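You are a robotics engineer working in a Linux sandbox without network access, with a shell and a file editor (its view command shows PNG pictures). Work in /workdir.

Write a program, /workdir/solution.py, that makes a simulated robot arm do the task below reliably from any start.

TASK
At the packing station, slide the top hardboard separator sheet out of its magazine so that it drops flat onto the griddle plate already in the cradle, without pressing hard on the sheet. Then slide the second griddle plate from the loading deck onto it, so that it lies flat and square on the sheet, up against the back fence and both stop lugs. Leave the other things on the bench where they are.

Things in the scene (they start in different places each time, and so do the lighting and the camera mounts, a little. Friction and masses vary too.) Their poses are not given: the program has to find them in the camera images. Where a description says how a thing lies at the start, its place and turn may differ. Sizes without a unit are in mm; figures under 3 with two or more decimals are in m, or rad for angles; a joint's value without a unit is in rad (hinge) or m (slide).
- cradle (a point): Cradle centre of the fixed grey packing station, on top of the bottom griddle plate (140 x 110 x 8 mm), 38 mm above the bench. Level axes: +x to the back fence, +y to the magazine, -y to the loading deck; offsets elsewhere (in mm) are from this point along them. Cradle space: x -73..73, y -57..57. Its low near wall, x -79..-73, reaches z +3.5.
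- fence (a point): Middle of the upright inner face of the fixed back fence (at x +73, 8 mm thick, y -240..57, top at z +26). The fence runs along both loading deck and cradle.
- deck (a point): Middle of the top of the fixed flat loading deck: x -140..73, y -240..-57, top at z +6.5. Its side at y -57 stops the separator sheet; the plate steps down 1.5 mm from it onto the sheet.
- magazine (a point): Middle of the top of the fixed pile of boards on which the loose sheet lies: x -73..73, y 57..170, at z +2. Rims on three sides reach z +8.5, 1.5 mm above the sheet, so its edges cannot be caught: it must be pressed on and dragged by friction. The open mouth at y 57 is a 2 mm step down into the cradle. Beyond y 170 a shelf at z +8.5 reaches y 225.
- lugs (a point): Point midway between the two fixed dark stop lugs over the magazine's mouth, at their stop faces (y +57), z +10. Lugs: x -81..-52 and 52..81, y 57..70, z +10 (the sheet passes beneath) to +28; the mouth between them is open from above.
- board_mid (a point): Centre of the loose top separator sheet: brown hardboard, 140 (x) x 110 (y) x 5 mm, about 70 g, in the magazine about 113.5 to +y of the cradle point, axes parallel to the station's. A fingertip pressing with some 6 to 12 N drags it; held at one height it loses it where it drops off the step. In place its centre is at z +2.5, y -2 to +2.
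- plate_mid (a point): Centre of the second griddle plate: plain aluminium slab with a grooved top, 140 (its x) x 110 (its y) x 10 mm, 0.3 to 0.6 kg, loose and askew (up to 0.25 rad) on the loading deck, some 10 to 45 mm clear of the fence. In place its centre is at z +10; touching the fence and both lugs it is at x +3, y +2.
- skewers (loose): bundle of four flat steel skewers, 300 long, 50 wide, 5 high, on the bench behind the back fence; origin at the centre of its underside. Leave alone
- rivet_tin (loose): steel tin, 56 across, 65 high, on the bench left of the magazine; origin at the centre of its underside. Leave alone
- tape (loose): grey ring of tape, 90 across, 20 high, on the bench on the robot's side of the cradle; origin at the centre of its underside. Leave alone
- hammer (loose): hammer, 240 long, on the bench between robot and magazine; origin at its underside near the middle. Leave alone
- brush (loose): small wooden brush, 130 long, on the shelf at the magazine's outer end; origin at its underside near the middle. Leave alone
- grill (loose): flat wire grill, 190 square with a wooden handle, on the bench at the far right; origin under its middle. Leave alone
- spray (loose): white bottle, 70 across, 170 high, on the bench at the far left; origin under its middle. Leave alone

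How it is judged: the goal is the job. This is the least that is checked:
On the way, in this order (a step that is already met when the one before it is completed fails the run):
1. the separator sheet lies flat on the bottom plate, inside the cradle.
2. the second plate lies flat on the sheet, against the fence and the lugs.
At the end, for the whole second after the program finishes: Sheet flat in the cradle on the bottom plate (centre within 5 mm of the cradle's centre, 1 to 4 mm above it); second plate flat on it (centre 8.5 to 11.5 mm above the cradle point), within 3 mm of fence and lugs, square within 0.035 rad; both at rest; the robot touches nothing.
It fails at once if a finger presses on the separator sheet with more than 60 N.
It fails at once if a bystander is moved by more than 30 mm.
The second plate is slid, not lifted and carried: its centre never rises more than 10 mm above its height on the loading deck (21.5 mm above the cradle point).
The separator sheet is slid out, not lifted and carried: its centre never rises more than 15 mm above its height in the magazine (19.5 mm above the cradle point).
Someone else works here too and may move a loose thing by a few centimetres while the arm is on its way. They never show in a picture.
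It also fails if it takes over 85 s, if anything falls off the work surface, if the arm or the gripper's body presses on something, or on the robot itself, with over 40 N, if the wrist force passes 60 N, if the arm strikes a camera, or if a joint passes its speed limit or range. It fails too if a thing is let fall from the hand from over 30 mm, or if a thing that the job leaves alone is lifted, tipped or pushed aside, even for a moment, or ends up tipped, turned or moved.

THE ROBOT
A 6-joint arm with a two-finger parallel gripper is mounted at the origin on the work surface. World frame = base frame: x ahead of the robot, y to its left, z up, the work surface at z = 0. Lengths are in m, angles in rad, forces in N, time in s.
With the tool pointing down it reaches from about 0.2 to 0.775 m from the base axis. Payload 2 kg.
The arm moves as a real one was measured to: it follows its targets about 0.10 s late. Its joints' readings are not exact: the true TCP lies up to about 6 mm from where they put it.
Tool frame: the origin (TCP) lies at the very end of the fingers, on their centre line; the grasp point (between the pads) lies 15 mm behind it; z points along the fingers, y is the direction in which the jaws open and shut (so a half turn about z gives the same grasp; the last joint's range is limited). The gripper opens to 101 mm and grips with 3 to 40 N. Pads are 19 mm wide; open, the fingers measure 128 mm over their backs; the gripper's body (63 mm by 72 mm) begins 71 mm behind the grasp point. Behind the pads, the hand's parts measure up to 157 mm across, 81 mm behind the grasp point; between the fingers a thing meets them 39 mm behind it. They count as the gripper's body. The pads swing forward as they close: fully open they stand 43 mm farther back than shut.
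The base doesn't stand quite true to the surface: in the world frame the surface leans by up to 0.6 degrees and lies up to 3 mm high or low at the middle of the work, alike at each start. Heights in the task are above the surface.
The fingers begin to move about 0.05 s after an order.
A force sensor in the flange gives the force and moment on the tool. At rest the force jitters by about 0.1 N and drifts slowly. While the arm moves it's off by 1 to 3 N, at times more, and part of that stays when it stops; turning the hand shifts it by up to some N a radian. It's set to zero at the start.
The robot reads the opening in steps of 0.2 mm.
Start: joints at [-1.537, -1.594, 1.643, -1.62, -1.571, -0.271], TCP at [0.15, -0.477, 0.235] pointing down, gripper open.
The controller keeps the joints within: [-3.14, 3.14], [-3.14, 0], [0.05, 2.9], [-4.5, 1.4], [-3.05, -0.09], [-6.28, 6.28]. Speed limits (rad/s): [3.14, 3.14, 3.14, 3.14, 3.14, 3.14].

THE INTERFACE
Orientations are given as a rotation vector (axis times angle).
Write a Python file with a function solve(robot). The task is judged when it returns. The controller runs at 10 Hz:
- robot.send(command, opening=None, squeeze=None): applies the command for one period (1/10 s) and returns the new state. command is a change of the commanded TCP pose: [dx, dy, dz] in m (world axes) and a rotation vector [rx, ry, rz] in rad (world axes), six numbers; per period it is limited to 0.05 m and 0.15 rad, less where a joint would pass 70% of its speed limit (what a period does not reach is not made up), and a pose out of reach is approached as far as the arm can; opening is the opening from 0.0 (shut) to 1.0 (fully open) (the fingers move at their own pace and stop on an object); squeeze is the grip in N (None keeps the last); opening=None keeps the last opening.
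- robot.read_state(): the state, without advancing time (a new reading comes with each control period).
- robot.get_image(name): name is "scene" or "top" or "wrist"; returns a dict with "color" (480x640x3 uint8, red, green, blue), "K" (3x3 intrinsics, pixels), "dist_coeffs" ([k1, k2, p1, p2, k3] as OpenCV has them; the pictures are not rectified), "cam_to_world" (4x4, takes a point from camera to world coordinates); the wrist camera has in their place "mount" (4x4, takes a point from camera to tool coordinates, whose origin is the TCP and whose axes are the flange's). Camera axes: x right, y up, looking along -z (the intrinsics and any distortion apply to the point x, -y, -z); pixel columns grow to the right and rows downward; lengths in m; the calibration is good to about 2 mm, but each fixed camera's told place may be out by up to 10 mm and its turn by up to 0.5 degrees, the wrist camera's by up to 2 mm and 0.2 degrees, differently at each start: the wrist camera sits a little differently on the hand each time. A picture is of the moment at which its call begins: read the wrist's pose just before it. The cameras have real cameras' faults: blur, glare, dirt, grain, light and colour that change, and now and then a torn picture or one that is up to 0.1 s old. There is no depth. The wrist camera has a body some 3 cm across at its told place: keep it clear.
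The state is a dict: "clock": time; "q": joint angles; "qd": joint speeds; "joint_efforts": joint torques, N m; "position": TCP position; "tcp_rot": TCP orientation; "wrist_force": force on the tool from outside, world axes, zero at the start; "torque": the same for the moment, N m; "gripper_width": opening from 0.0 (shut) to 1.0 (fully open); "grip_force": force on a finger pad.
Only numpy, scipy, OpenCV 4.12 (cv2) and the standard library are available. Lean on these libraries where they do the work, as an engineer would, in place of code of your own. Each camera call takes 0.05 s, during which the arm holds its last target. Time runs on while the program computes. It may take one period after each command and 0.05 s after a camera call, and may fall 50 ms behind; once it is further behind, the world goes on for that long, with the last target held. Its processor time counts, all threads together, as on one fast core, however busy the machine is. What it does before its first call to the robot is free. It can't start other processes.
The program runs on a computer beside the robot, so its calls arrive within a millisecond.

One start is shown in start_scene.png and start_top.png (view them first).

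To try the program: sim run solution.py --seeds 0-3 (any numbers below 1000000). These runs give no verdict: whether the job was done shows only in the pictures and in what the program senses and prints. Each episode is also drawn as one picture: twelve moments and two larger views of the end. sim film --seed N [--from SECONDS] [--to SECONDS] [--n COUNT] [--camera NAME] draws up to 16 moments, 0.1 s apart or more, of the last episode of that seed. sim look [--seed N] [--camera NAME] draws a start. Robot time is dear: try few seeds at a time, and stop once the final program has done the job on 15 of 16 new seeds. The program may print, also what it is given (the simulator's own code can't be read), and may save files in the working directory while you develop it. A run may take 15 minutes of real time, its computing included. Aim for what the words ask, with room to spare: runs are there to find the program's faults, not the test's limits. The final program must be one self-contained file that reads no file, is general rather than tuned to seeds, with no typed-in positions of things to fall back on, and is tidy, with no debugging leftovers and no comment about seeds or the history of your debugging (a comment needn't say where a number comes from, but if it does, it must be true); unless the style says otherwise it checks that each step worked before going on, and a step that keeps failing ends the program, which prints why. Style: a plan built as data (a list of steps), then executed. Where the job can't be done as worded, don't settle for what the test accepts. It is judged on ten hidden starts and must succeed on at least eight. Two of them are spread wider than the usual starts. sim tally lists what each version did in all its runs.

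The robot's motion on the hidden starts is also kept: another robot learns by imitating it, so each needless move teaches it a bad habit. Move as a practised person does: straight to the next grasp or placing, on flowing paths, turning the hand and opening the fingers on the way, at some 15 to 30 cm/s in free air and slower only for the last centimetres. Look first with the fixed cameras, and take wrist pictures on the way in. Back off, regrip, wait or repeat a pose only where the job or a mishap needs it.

View /workdir/start_scene.png

View /workdir/start_top.png

```bash
cd /workdir; ls -la; sim --help; sim run --help; sim look --help; sim film --help; nproc; python3 -V
```

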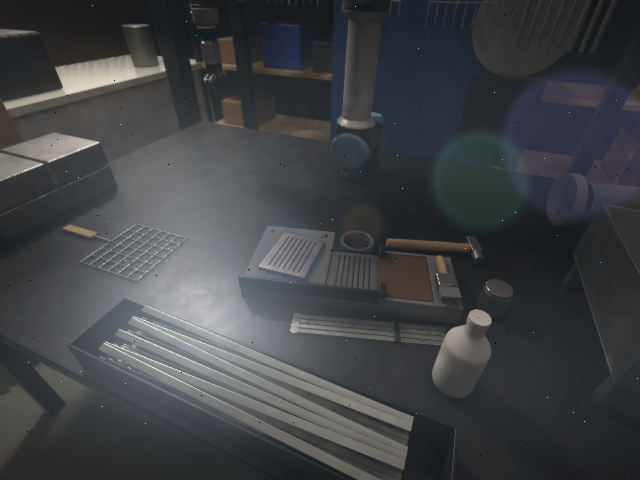

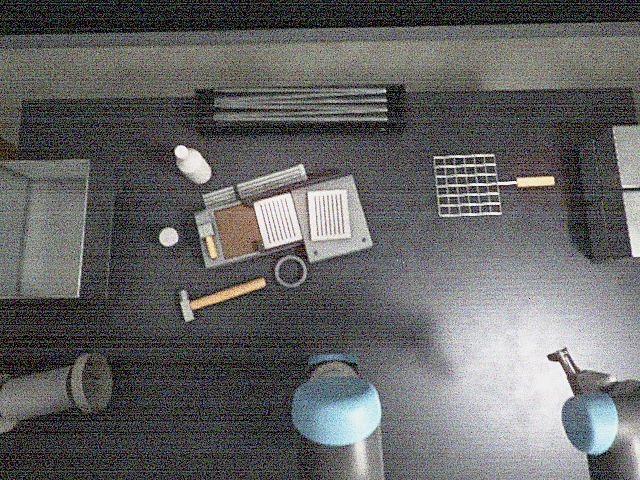

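```text
total 1084
drwxr-xr-x  3 agent agent   4096 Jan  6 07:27 .
drwxr-xr-x 23 root  root    4096 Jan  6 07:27 ..
drwxr-xr-x  2 agent agent   4096 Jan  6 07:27 pics
-rw-r--r--  1 agent agent 276674 Jan  1  1970 start_scene.png
-rw-r--r--  1 agent agent 817847 Jan  1  1970 start_top.png
usage: sim [-h] {run,look,film,tally} ...

positional arguments:
  {run,look,film,tally}

options:
  -h, --help            show this help message and exit
usage: sim run [-h] [--seeds SEEDS] [--film] program

positional arguments:
  program

options:
  -h, --help     show this help message and exit
  --seeds SEEDS
  --film
usage: sim look [-h] [--seed SEED] [--camera CAMERA]

options:
  -h, --help       show this help message and exit
  --seed SEED
  --camera CAMERA
usage: sim film [-h] [--seed SEED] [--from START] [--to STOP] [--n N]
                [--camera CAMERA]

options:
  -h, --help       show this help message and exit
  --seed SEED
  --from START
  --to STOP
  --n N
  --camera CAMERA
4
Python 3.13.15
```

```bash
cd /workdir; mkdir -p d; cat > probe0.py <<'E'
import numpy as np, cv2, pickle, time, os
def solve(robot):
    s=robot.read_state(); print(s)
    out={'s':s}
    for n in ('scene','top','wrist'):
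        out[n]=[robot.get_image(n) for _ in range(3)]
        print(n,{k:np.round(v,4).tolist() for k,v in out[n][0].items() if k!='color'})
    k=len(os.listdir('d'))
    pickle.dump(out,open('d/p0_%d_%d.pkl'%(k,os.getpid()),'wb'))
E
sim run probe0.py --seeds 0-5; ls d pics; sim tally
```

```text
seed 0: ran (1.75 s)
  peaks (forces smoothed over 0.04 s; joint_speed as a share of its limit): {'wrist_N': 0.03, 'joint_speed': 0.0}
  printed:
    {'clock': 0.0, 'q': array([-1.537296, -1.5939  ,  1.6434  , -1.6203  , -1.5708  , -0.271308]), 'qd': array([ 1.10686473e-03, -6.23018139e-04, -1.99221684e-03, -9.99146799e-04,
           -1.48148786e-03,  5.15719555e-06]), 'joint_efforts': array([ 1.62718535e-01, -2.16015919e+01, -2.24831542e+01, -2.38978452e+00,
            3.28748887e-04,  3.78537155e-03]), 'position': array([ 0.15005778, -0.47694445,  0.23499387]), 'tcp_rot': array([ 2.53293630e+00, -1.85844173e+00, -9.67946546e-07]), 'wrist_force': array([0., 0., 0.]), 'torque': array([-4.06850435e-05, -5.72451560e-04,  3.46281902e-04]), 'grip_force': 0.0, 'gripper_width': 1.0000595238095238}
    scene {'K': [[330.2667, 0.0, 319.5], [0.0, 330.2667, 239.5], [0.0, 0.0, 1.0]], 'dist_coeffs': [-0.0033, 0.0014, 0.0, 0.0, 0.0], 'cam_to_world': [[-0.3942, -0.5274, 0.7526, 1.1242], [0.919, -0.2342, 0.3172, 0.2806], [0.009, 0.8167, 0.577, 0.5416], [0.0, 0.0, 0.0, 1.0]]}
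    top {'K': [[412.8933, 0.0, 319.5], [0.0, 412.8933, 239.5], [0.0, 0.0, 1.0]], 'dist_coeffs': [-0.0, 0.0, 0.0, 0.0, 0.0], 'cam_to_world': [[0.008, 0.9829, -0.184, 0.2914], [-1.0, 0.0087, 0.0027, 0.0226], [0.0042, 0.184, 0.9829, 1.2003], [0.0, 0.0, 0.0, 1.0]]}
    wrist {'K': [[393.61, 0.0, 320.67], [0.0, 392.56, 235.34], [0.0, 0.0, 1.0]], 'dist_coeffs': [-0.0514, 0.0533, -0.0005, 0.0001, -0.0171], 'mount': [[-0.0011, 0.9135, 0.4069, 0.0926], [1.0, 0.0006, 0.0011, 0.0228], [0.0008, 0.4069, -0.9135, -0.1729], [0.0, 0.0, 0.0, 1.0]]}
seed 1: ran (1.75 s)
  peaks (forces smoothed over 0.04 s; joint_speed as a share of its limit): {'wrist_N': 0.03, 'joint_speed': 0.0}
  printed:
    {'clock': 0.0, 'q': array([-1.537296, -1.5939  ,  1.6434  , -1.6203  , -1.5708  , -0.271296]), 'qd': array([-0.00040603,  0.00044347, -0.00166954, -0.00017967,  0.00272842,
            0.00191408]), 'joint_efforts': array([ 1.64820658e-01, -2.16143035e+01, -2.24783565e+01, -2.38834493e+00,
            1.10407010e-02,  8.93499852e-03]), 'position': array([ 0.15005778, -0.47694445,  0.23499387]), 'tcp_rot': array([ 2.53292515e+00, -1.85845693e+00, -9.67897933e-07]), 'wrist_force': array([0., 0., 0.]), 'torque': array([0.00663504, 0.0044231 , 0.00250016]), 'grip_force': 0.0, 'gripper_width': 1.0000595238095238}
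    scene {'K': [[330.2667, 0.0, 319.5], [0.0, 330.2667, 239.5], [0.0, 0.0, 1.0]], 'dist_coeffs': [-0.0033, 0.0014, 0.0, 0.0, 0.0], 'cam_to_world': [[-0.4299, -0.55, 0.716, 1.11], [0.9027, -0.2469, 0.3523, 0.3025], [-0.017, 0.7979, 0.6026, 0.5382], [0.0, 0.0, 0.0, 1.0]]}
    top {'K': [[412.8933, 0.0, 319.5], [0.0, 412.8933, 239.5], [0.0, 0.0, 1.0]], 'dist_coeffs': [-0.0, 0.0, 0.0, 0.0, 0.0], 'cam_to_world': [[0.0144, 0.9817, -0.1901, 0.2857], [-0.9995, 0.0195, 0.025, 0.0447], [0.0282, 0.1896, 0.9815, 1.179], [0.0, 0.0, 0.0, 1.0]]}
    wrist {'K': [[393.61, 0.0, 320.67], [0.0, 392.56, 235.34], [0.0, 0.0, 1.0]], 'dist_coeffs': [-0.0514, 0.0533, -0.0005, 0.0001, -0.0171], 'mount': [[-0.0011, 0.9135, 0.4069, 0.0926], [1.0, 0.0006, 0.0011, 0.0228], [0.0008, 0.4069, -0.9135, -0.1729], [0.0, 0.0, 0.0, 1.0]]}
seed 2: ran (1.75 s)
  peaks (forces smoothed over 0.04 s; joint_speed as a share of its limit): {'wrist_N': 0.03, 'joint_speed': 0.0}
  printed:
    {'clock': 0.0, 'q': array([-1.537296, -1.5939  ,  1.6434  , -1.6203  , -1.5708  , -0.271296]), 'qd': array([-0.00067885, -0.00092247,  0.00158991,  0.00070073,  0.00166835,
           -0.00160352]), 'joint_efforts': array([ 1.62753359e-01, -2.16228483e+01, -2.24835331e+01, -2.38997777e+00,
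            1.20834386e-03, -7.07486424e-03]), 'position': array([ 0.15005778, -0.47694445,  0.23499387]), 'tcp_rot': array([ 2.53292515e+00, -1.85845693e+00, -9.67897933e-07]), 'wrist_force': array([0., 0., 0.]), 'torque': array([-0.00010186,  0.00096393,  0.00072689]), 'grip_force': 0.0, 'gripper_width': 1.0000595238095238}
    scene {'K': [[330.2667, 0.0, 319.5], [0.0, 330.2667, 239.5], [0.0, 0.0, 1.0]], 'dist_coeffs': [-0.0033, 0.0014, 0.0, 0.0, 0.0], 'cam_to_world': [[-0.4327, -0.5143, 0.7404, 1.0954], [0.9013, -0.2629, 0.3442, 0.31], [0.0177, 0.8163, 0.5774, 0.5321], [0.0, 0.0, 0.0, 1.0]]}
    top {'K': [[412.8933, 0.0, 319.5], [0.0, 412.8933, 239.5], [0.0, 0.0, 1.0]], 'dist_coeffs': [-0.0, 0.0, 0.0, 0.0, 0.0], 'cam_to_world': [[0.0016, 0.9825, -0.1863, 0.2871], [-0.9996, -0.0037, -0.0278, 0.0141], [-0.028, 0.1863, 0.9821, 1.1848], [0.0, 0.0, 0.0, 1.0]]}
    wrist {'K': [[393.61, 0.0, 320.67], [0.0, 392.56, 235.34], [0.0, 0.0, 1.0]], 'dist_coeffs': [-0.0514, 0.0533, -0.0005, 0.0001, -0.0171], 'mount': [[-0.0011, 0.9135, 0.4069, 0.0926], [1.0, 0.0006, 0.0011, 0.0228], [0.0008, 0.4069, -0.9135, -0.1729], [0.0, 0.0, 0.0, 1.0]]}
seed 3: ran (1.75 s)
  peaks (forces smoothed over 0.04 s; joint_speed as a share of its limit): {'wrist_N': 0.03, 'joint_speed': 0.0}
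  printed:
    {'clock': 0.0, 'q': array([-1.537296, -1.5939  ,  1.6434  , -1.6203  , -1.5708  , -0.271296]), 'qd': array([-1.03914358e-03,  1.15090491e-03,  4.38095076e-04,  1.13623272e-03,
           -8.94813773e-05, -1.08975534e-03]), 'joint_efforts': array([ 1.54640019e-01, -2.16372045e+01, -2.24857169e+01, -2.37910234e+00,
            5.78271727e-03, -1.48227091e-03]), 'position': array([ 0.15005778, -0.47694445,  0.23499387]), 'tcp_rot': array([ 2.53292515e+00, -1.85845693e+00, -9.67897933e-07]), 'wrist_force': array([0., 0., 0.]), 'torque': array([-0.0052234 ,  0.00081813,  0.00398193]), 'grip_force': 0.0, 'gripper_width': 1.0000595238095238}
    scene {'K': [[330.2667, 0.0, 319.5], [0.0, 330.2667, 239.5], [0.0, 0.0, 1.0]], 'dist_coeffs': [-0.0033, 0.0014, 0.0, 0.0, 0.0], 'cam_to_world': [[-0.4425, -0.5029, 0.7425, 1.1138], [0.8967, -0.2413, 0.371, 0.3115], [-0.0073, 0.83, 0.5577, 0.5319], [0.0, 0.0, 0.0, 1.0]]}
    top {'K': [[412.8933, 0.0, 319.5], [0.0, 412.8933, 239.5], [0.0, 0.0, 1.0]], 'dist_coeffs': [-0.0, 0.0, 0.0, 0.0, 0.0], 'cam_to_world': [[0.014, 0.9896, -0.1434, 0.3161], [-0.9999, 0.0138, -0.0024, 0.0097], [-0.0004, 0.1434, 0.9897, 1.2158], [0.0, 0.0, 0.0, 1.0]]}
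    wrist {'K': [[393.61, 0.0, 320.67], [0.0, 392.56, 235.34], [0.0, 0.0, 1.0]], 'dist_coeffs': [-0.0514, 0.0533, -0.0005, 0.0001, -0.0171], 'mount': [[-0.0011, 0.9135, 0.4069, 0.0926], [1.0, 0.0006, 0.0011, 0.0228], [0.0008, 0.4069, -0.9135, -0.1729], [0.0, 0.0, 0.0, 1.0]]}
seed 4: ran (1.75 s)
  peaks (forces smoothed over 0.04 s; joint_speed as a share of its limit): {'wrist_N': 0.03, 'joint_speed': 0.0}
  printed:
    {'clock': 0.0, 'q': array([-1.537296, -1.5939  ,  1.6434  , -1.6203  , -1.5708  , -0.271296]), 'qd': array([-0.00022625,  0.00057587, -0.00042361, -0.00106517, -0.00066705,
            0.00052557]), 'joint_efforts': array([ 1.61062806e-01, -2.16303696e+01, -2.24857604e+01, -2.38613360e+00,
           -7.46089216e-03, -5.39676665e-03]), 'position': array([ 0.15005778, -0.47694445,  0.23499387]), 'tcp_rot': array([ 2.53292515e+00, -1.85845693e+00, -9.67897933e-07]), 'wrist_force': array([0., 0., 0.]), 'torque': array([ 0.00092659, -0.00173303,  0.00810974]), 'grip_force': 0.0, 'gripper_width': 1.0000595238095238}
    scene {'K': [[330.2667, 0.0, 319.5], [0.0, 330.2667, 239.5], [0.0, 0.0, 1.0]], 'dist_coeffs': [-0.0033, 0.0014, 0.0, 0.0, 0.0], 'cam_to_world': [[-0.4113, -0.4737, 0.7788, 1.1384], [0.9113, -0.229, 0.3421, 0.2994], [0.0163, 0.8504, 0.5259, 0.5313], [0.0, 0.0, 0.0, 1.0]]}
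    top {'K': [[412.8933, 0.0, 319.5], [0.0, 412.8933, 239.5], [0.0, 0.0, 1.0]], 'dist_coeffs': [-0.0, 0.0, 0.0, 0.0, 0.0], 'cam_to_world': [[-0.0306, 0.9826, -0.1834, 0.3021], [-0.9995, -0.0302, 0.0046, 0.0163], [-0.001, 0.1834, 0.983, 1.2003], [0.0, 0.0, 0.0, 1.0]]}
    wrist {'K': [[393.61, 0.0, 320.67], [0.0, 392.56, 235.34], [0.0, 0.0, 1.0]], 'dist_coeffs': [-0.0514, 0.0533, -0.0005, 0.0001, -0.0171], 'mount': [[-0.0011, 0.9135, 0.4069, 0.0926], [1.0, 0.0006, 0.0011, 0.0228], [0.0008, 0.4069, -0.9135, -0.1729], [0.0, 0.0, 0.0, 1.0]]}
seed 5: ran (1.75 s)
  peaks (forces smoothed over 0.04 s; joint_speed as a share of its limit): {'wrist_N': 0.03, 'joint_speed': 0.0}
  printed:
    {'clock': 0.0, 'q': array([-1.537296, -1.5939  ,  1.6434  , -1.6203  , -1.5708  , -0.271308]), 'qd': array([ 6.07333754e-04,  2.36672817e-03, -8.67924919e-04, -2.04127612e-03,
            1.01698390e-03, -2.92410110e-05]), 'joint_efforts': array([ 1.62021656e-01, -2.16481362e+01, -2.24954698e+01, -2.38166567e+00,
           -1.00626430e-02,  4.42090917e-03]), 'position': array([ 0.15005778, -0.47694445,  0.23499387]), 'tcp_rot': array([ 2.53293630e+00, -1.85844173e+00, -9.67946546e-07]), 'wrist_force': array([0., 0., 0.]), 'torque': array([-0.00780474, -0.00274501, -0.00066585]), 'grip_force': 0.0, 'gripper_width': 1.0000595238095238}
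    scene {'K': [[330.2667, 0.0, 319.5], [0.0, 330.2667, 239.5], [0.0, 0.0, 1.0]], 'dist_coeffs': [-0.0033, 0.0014, 0.0, 0.0, 0.0], 'cam_to_world': [[-0.4291, -0.4985, 0.7532, 1.1382], [0.9032, -0.2346, 0.3593, 0.3027], [-0.0024, 0.8346, 0.5509, 0.5359], [0.0, 0.0, 0.0, 1.0]]}
    top {'K': [[412.8933, 0.0, 319.5], [0.0, 412.8933, 239.5], [0.0, 0.0, 1.0]], 'dist_coeffs': [-0.0, 0.0, 0.0, 0.0, 0.0], 'cam_to_world': [[-0.0095, 0.9844, -0.1756, 0.2918], [-0.9999, -0.0077, 0.011, 0.0233], [0.0094, 0.1757, 0.9844, 1.2096], [0.0, 0.0, 0.0, 1.0]]}
    wrist {'K': [[393.61, 0.0, 320.67], [0.0, 392.56, 235.34], [0.0, 0.0, 1.0]], 'dist_coeffs': [-0.0514, 0.0533, -0.0005, 0.0001, -0.0171], 'mount': [[-0.0011, 0.9135, 0.4069, 0.0926], [1.0, 0.0006, 0.0011, 0.0228], [0.0008, 0.4069, -0.9135, -0.1729], [0.0, 0.0, 0.0, 1.0]]}
6 run
d:
p0_0_887.pkl
p0_1_886.pkl
p0_2_889.pkl
p0_3_885.pkl
p0_4_2713.pkl
p0_5_2716.pkl

pics:
version 1, probe0.py: 6 runs, on seeds 0-5; peak wrist force 0 N, highest fall 0 mm, largest shift of a thing to be left alone 0 mm
The program as it stands hasn't run.
```

```bash
cd /workdir; cat > v0.py <<'E'
import pickle,glob,cv2,numpy as np
fs=sorted(glob.glob('d/p0_*'))
rows=[]
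for f in fs:
    d=pickle.load(open(f,'rb'))
    t=d['top'][0]['color'][110:350,130:450]; s=d['scene'][0]['color'][160:400,200:520]
    rows.append(np.hstack([cv2.resize(x,None,fx=2,fy=2,interpolation=cv2.INTER_CUBIC) for x in (t,s)]))
cv2.imwrite('a.png',np.vstack(rows[:3])[...,::-1]);cv2.imwrite('b.png',np.vstack(rows[3:])[...,::-1])
cv2.imwrite('c.png',d['wrist'][0]['color'][...,::-1])
E
python3 v0.py; ls pics
```

View /workdir/a.png

View /workdir/b.png

View /workdir/c.png

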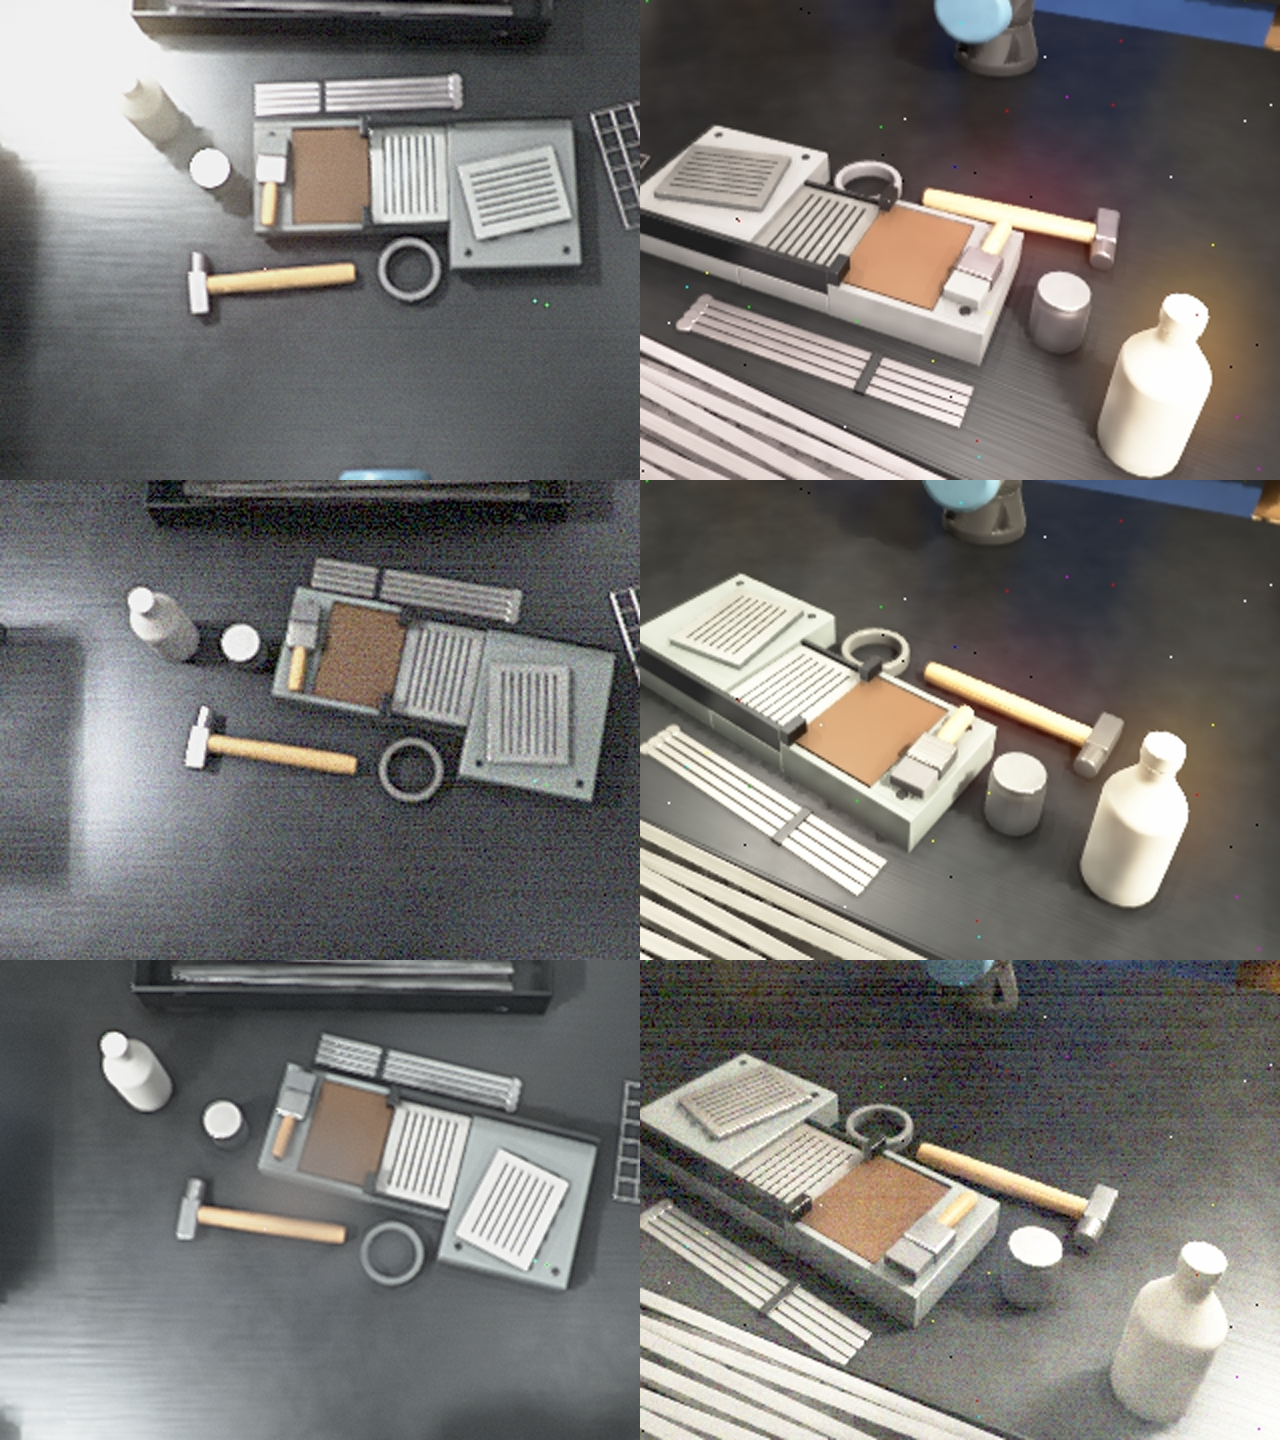

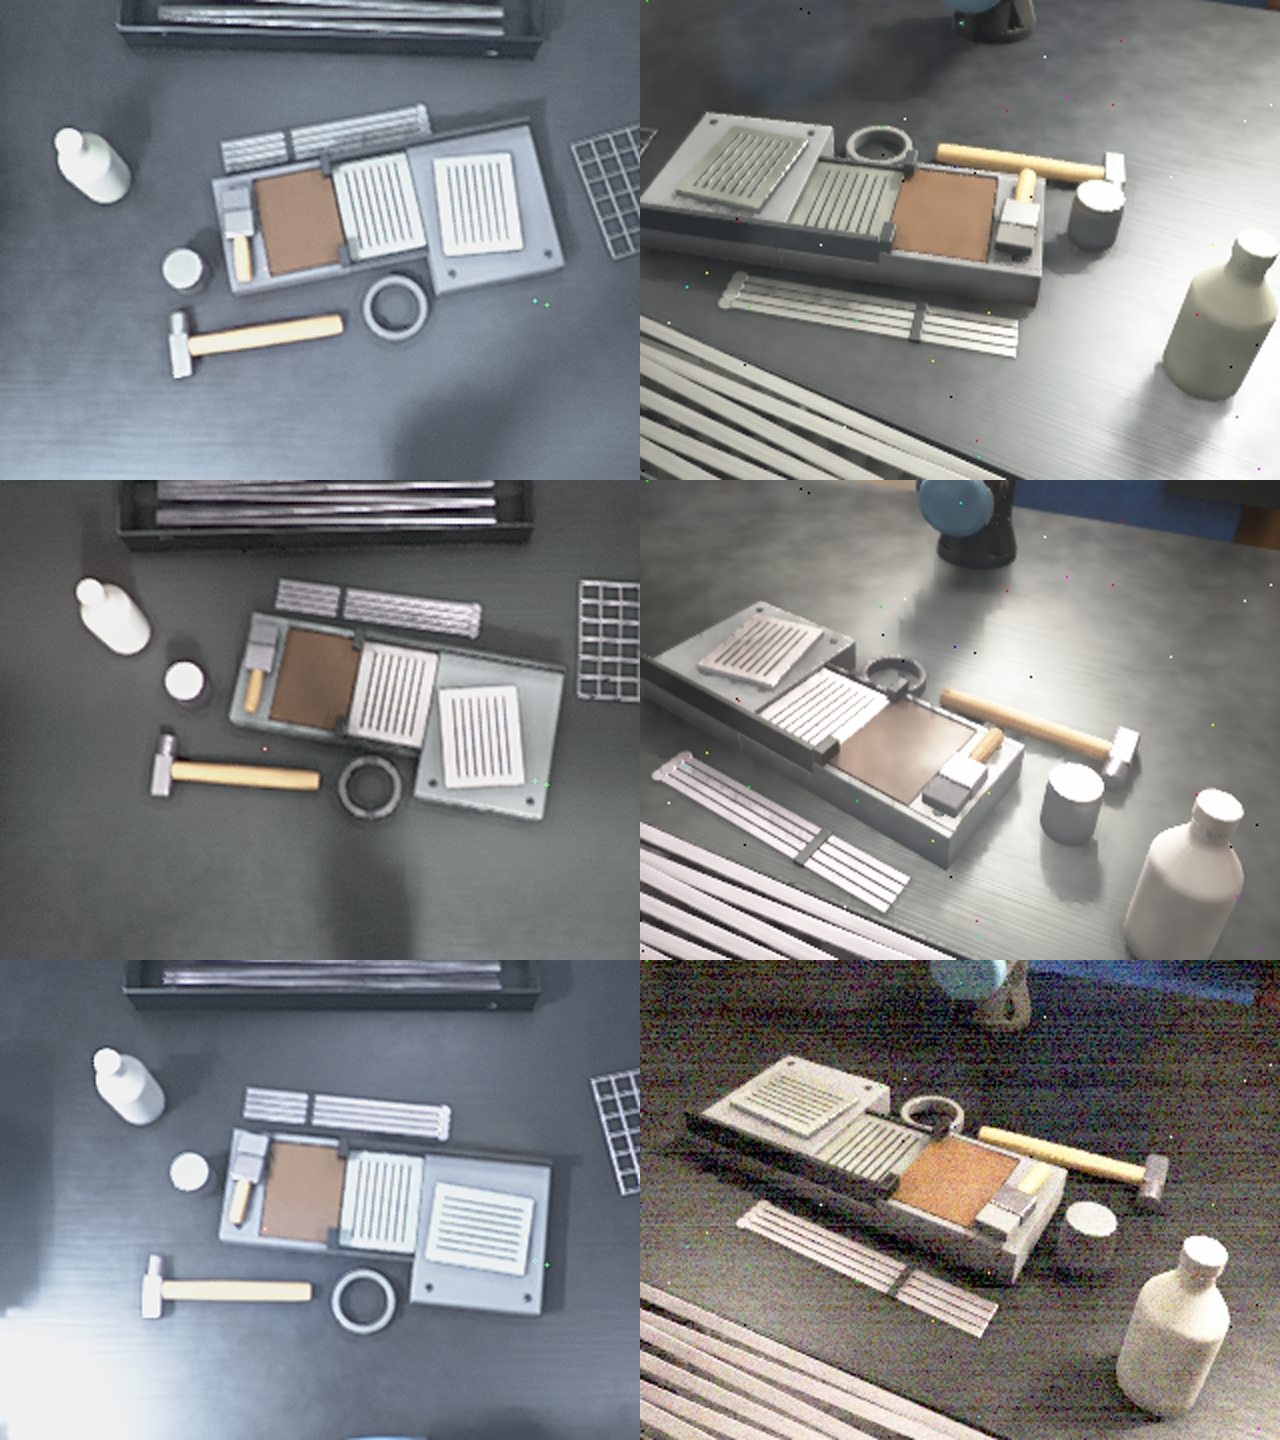

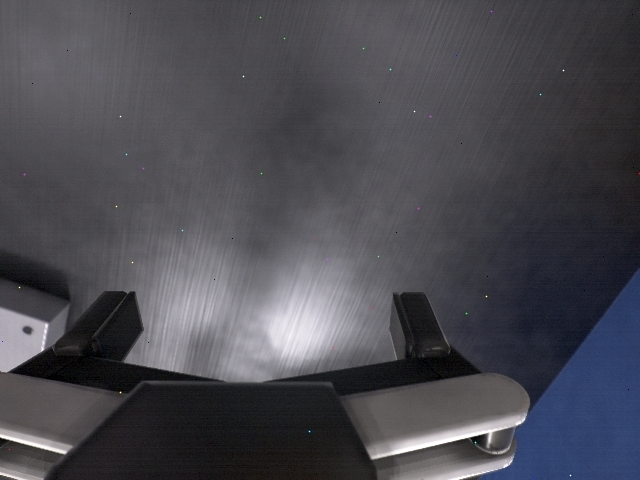

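```bash
cd /workdir; cat > v1.py <<'E'
import pickle,glob,cv2,numpy as np
def ortho(im,z=0.045,res=0.002):
    T=np.linalg.inv(im['cam_to_world']);K=np.array(im['K'])
    xs=np.arange(0.8,0.3,-res);ys=np.arange(0.45,-0.35,-res)
    X,Y=np.meshgrid(xs,ys,indexing='ij')
    P=np.stack([X,Y,0*X+z],-1)@T[:3,:3].T+T[:3,3]
    u=K[0,0]*P[...,0]/-P[...,2]+K[0,2];v=K[1,1]*P[...,1]/P[...,2]+K[1,2]
    return cv2.remap(im['color'],u.astype('f4'),v.astype('f4'),cv2.INTER_CUBIC),xs,ys
rows=[]
for f in sorted(glob.glob('d/p0_*')):
    d=pickle.load(open(f,'rb'))
    r=[]
    for n in('top','scene'):
        im=dict(d[n][0]);im['color']=np.mean([i['color'] for i in d[n]],0).astype('u1')
        o,xs,ys=ortho(im);r.append(o)
        g=o.astype('f4');b=(g[...,0]-g[...,2])/(g.sum(-1)+30)
        b=cv2.blur(np.clip(b-np.median(b),0,.12),(55,70));i,j=np.unravel_index(b.argmax(),b.shape)
        print(f,n,xs[i].round(3),ys[j].round(3),b.max())
    rows.append(np.hstack(r))
cv2.imwrite('a.png',np.hstack([np.vstack(rows[:3]),np.vstack(rows[3:])])[...,::-1])
E
python3 v1.py; for s in 6 7; do sim look --seed $s --camera top; done
```

View /workdir/a.png

```text
d/p0_0_887.pkl top 0.608 0.086 0.110873155
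d/p0_0_887.pkl scene 0.612 0.094 0.11708197
d/p0_1_886.pkl top 0.628 0.074 0.111236915
d/p0_1_886.pkl scene 0.618 0.08 0.10994422
d/p0_2_889.pkl top 0.638 0.062 0.090830356
d/p0_2_889.pkl scene 0.624 0.062 0.110225685
d/p0_3_885.pkl top 0.558 0.128 0.11105102
d/p0_3_885.pkl scene 0.578 0.118 0.108242504
d/p0_4_2713.pkl top 0.61 0.1 0.1082147
d/p0_4_2713.pkl scene 0.612 0.09 0.04277143
d/p0_5_2716.pkl top 0.542 0.12 0.10658444
d/p0_5_2716.pkl scene 0.54 0.114 0.115067564
picture: /workdir/pics/look_1.png
picture: /workdir/pics/look_2.png
```

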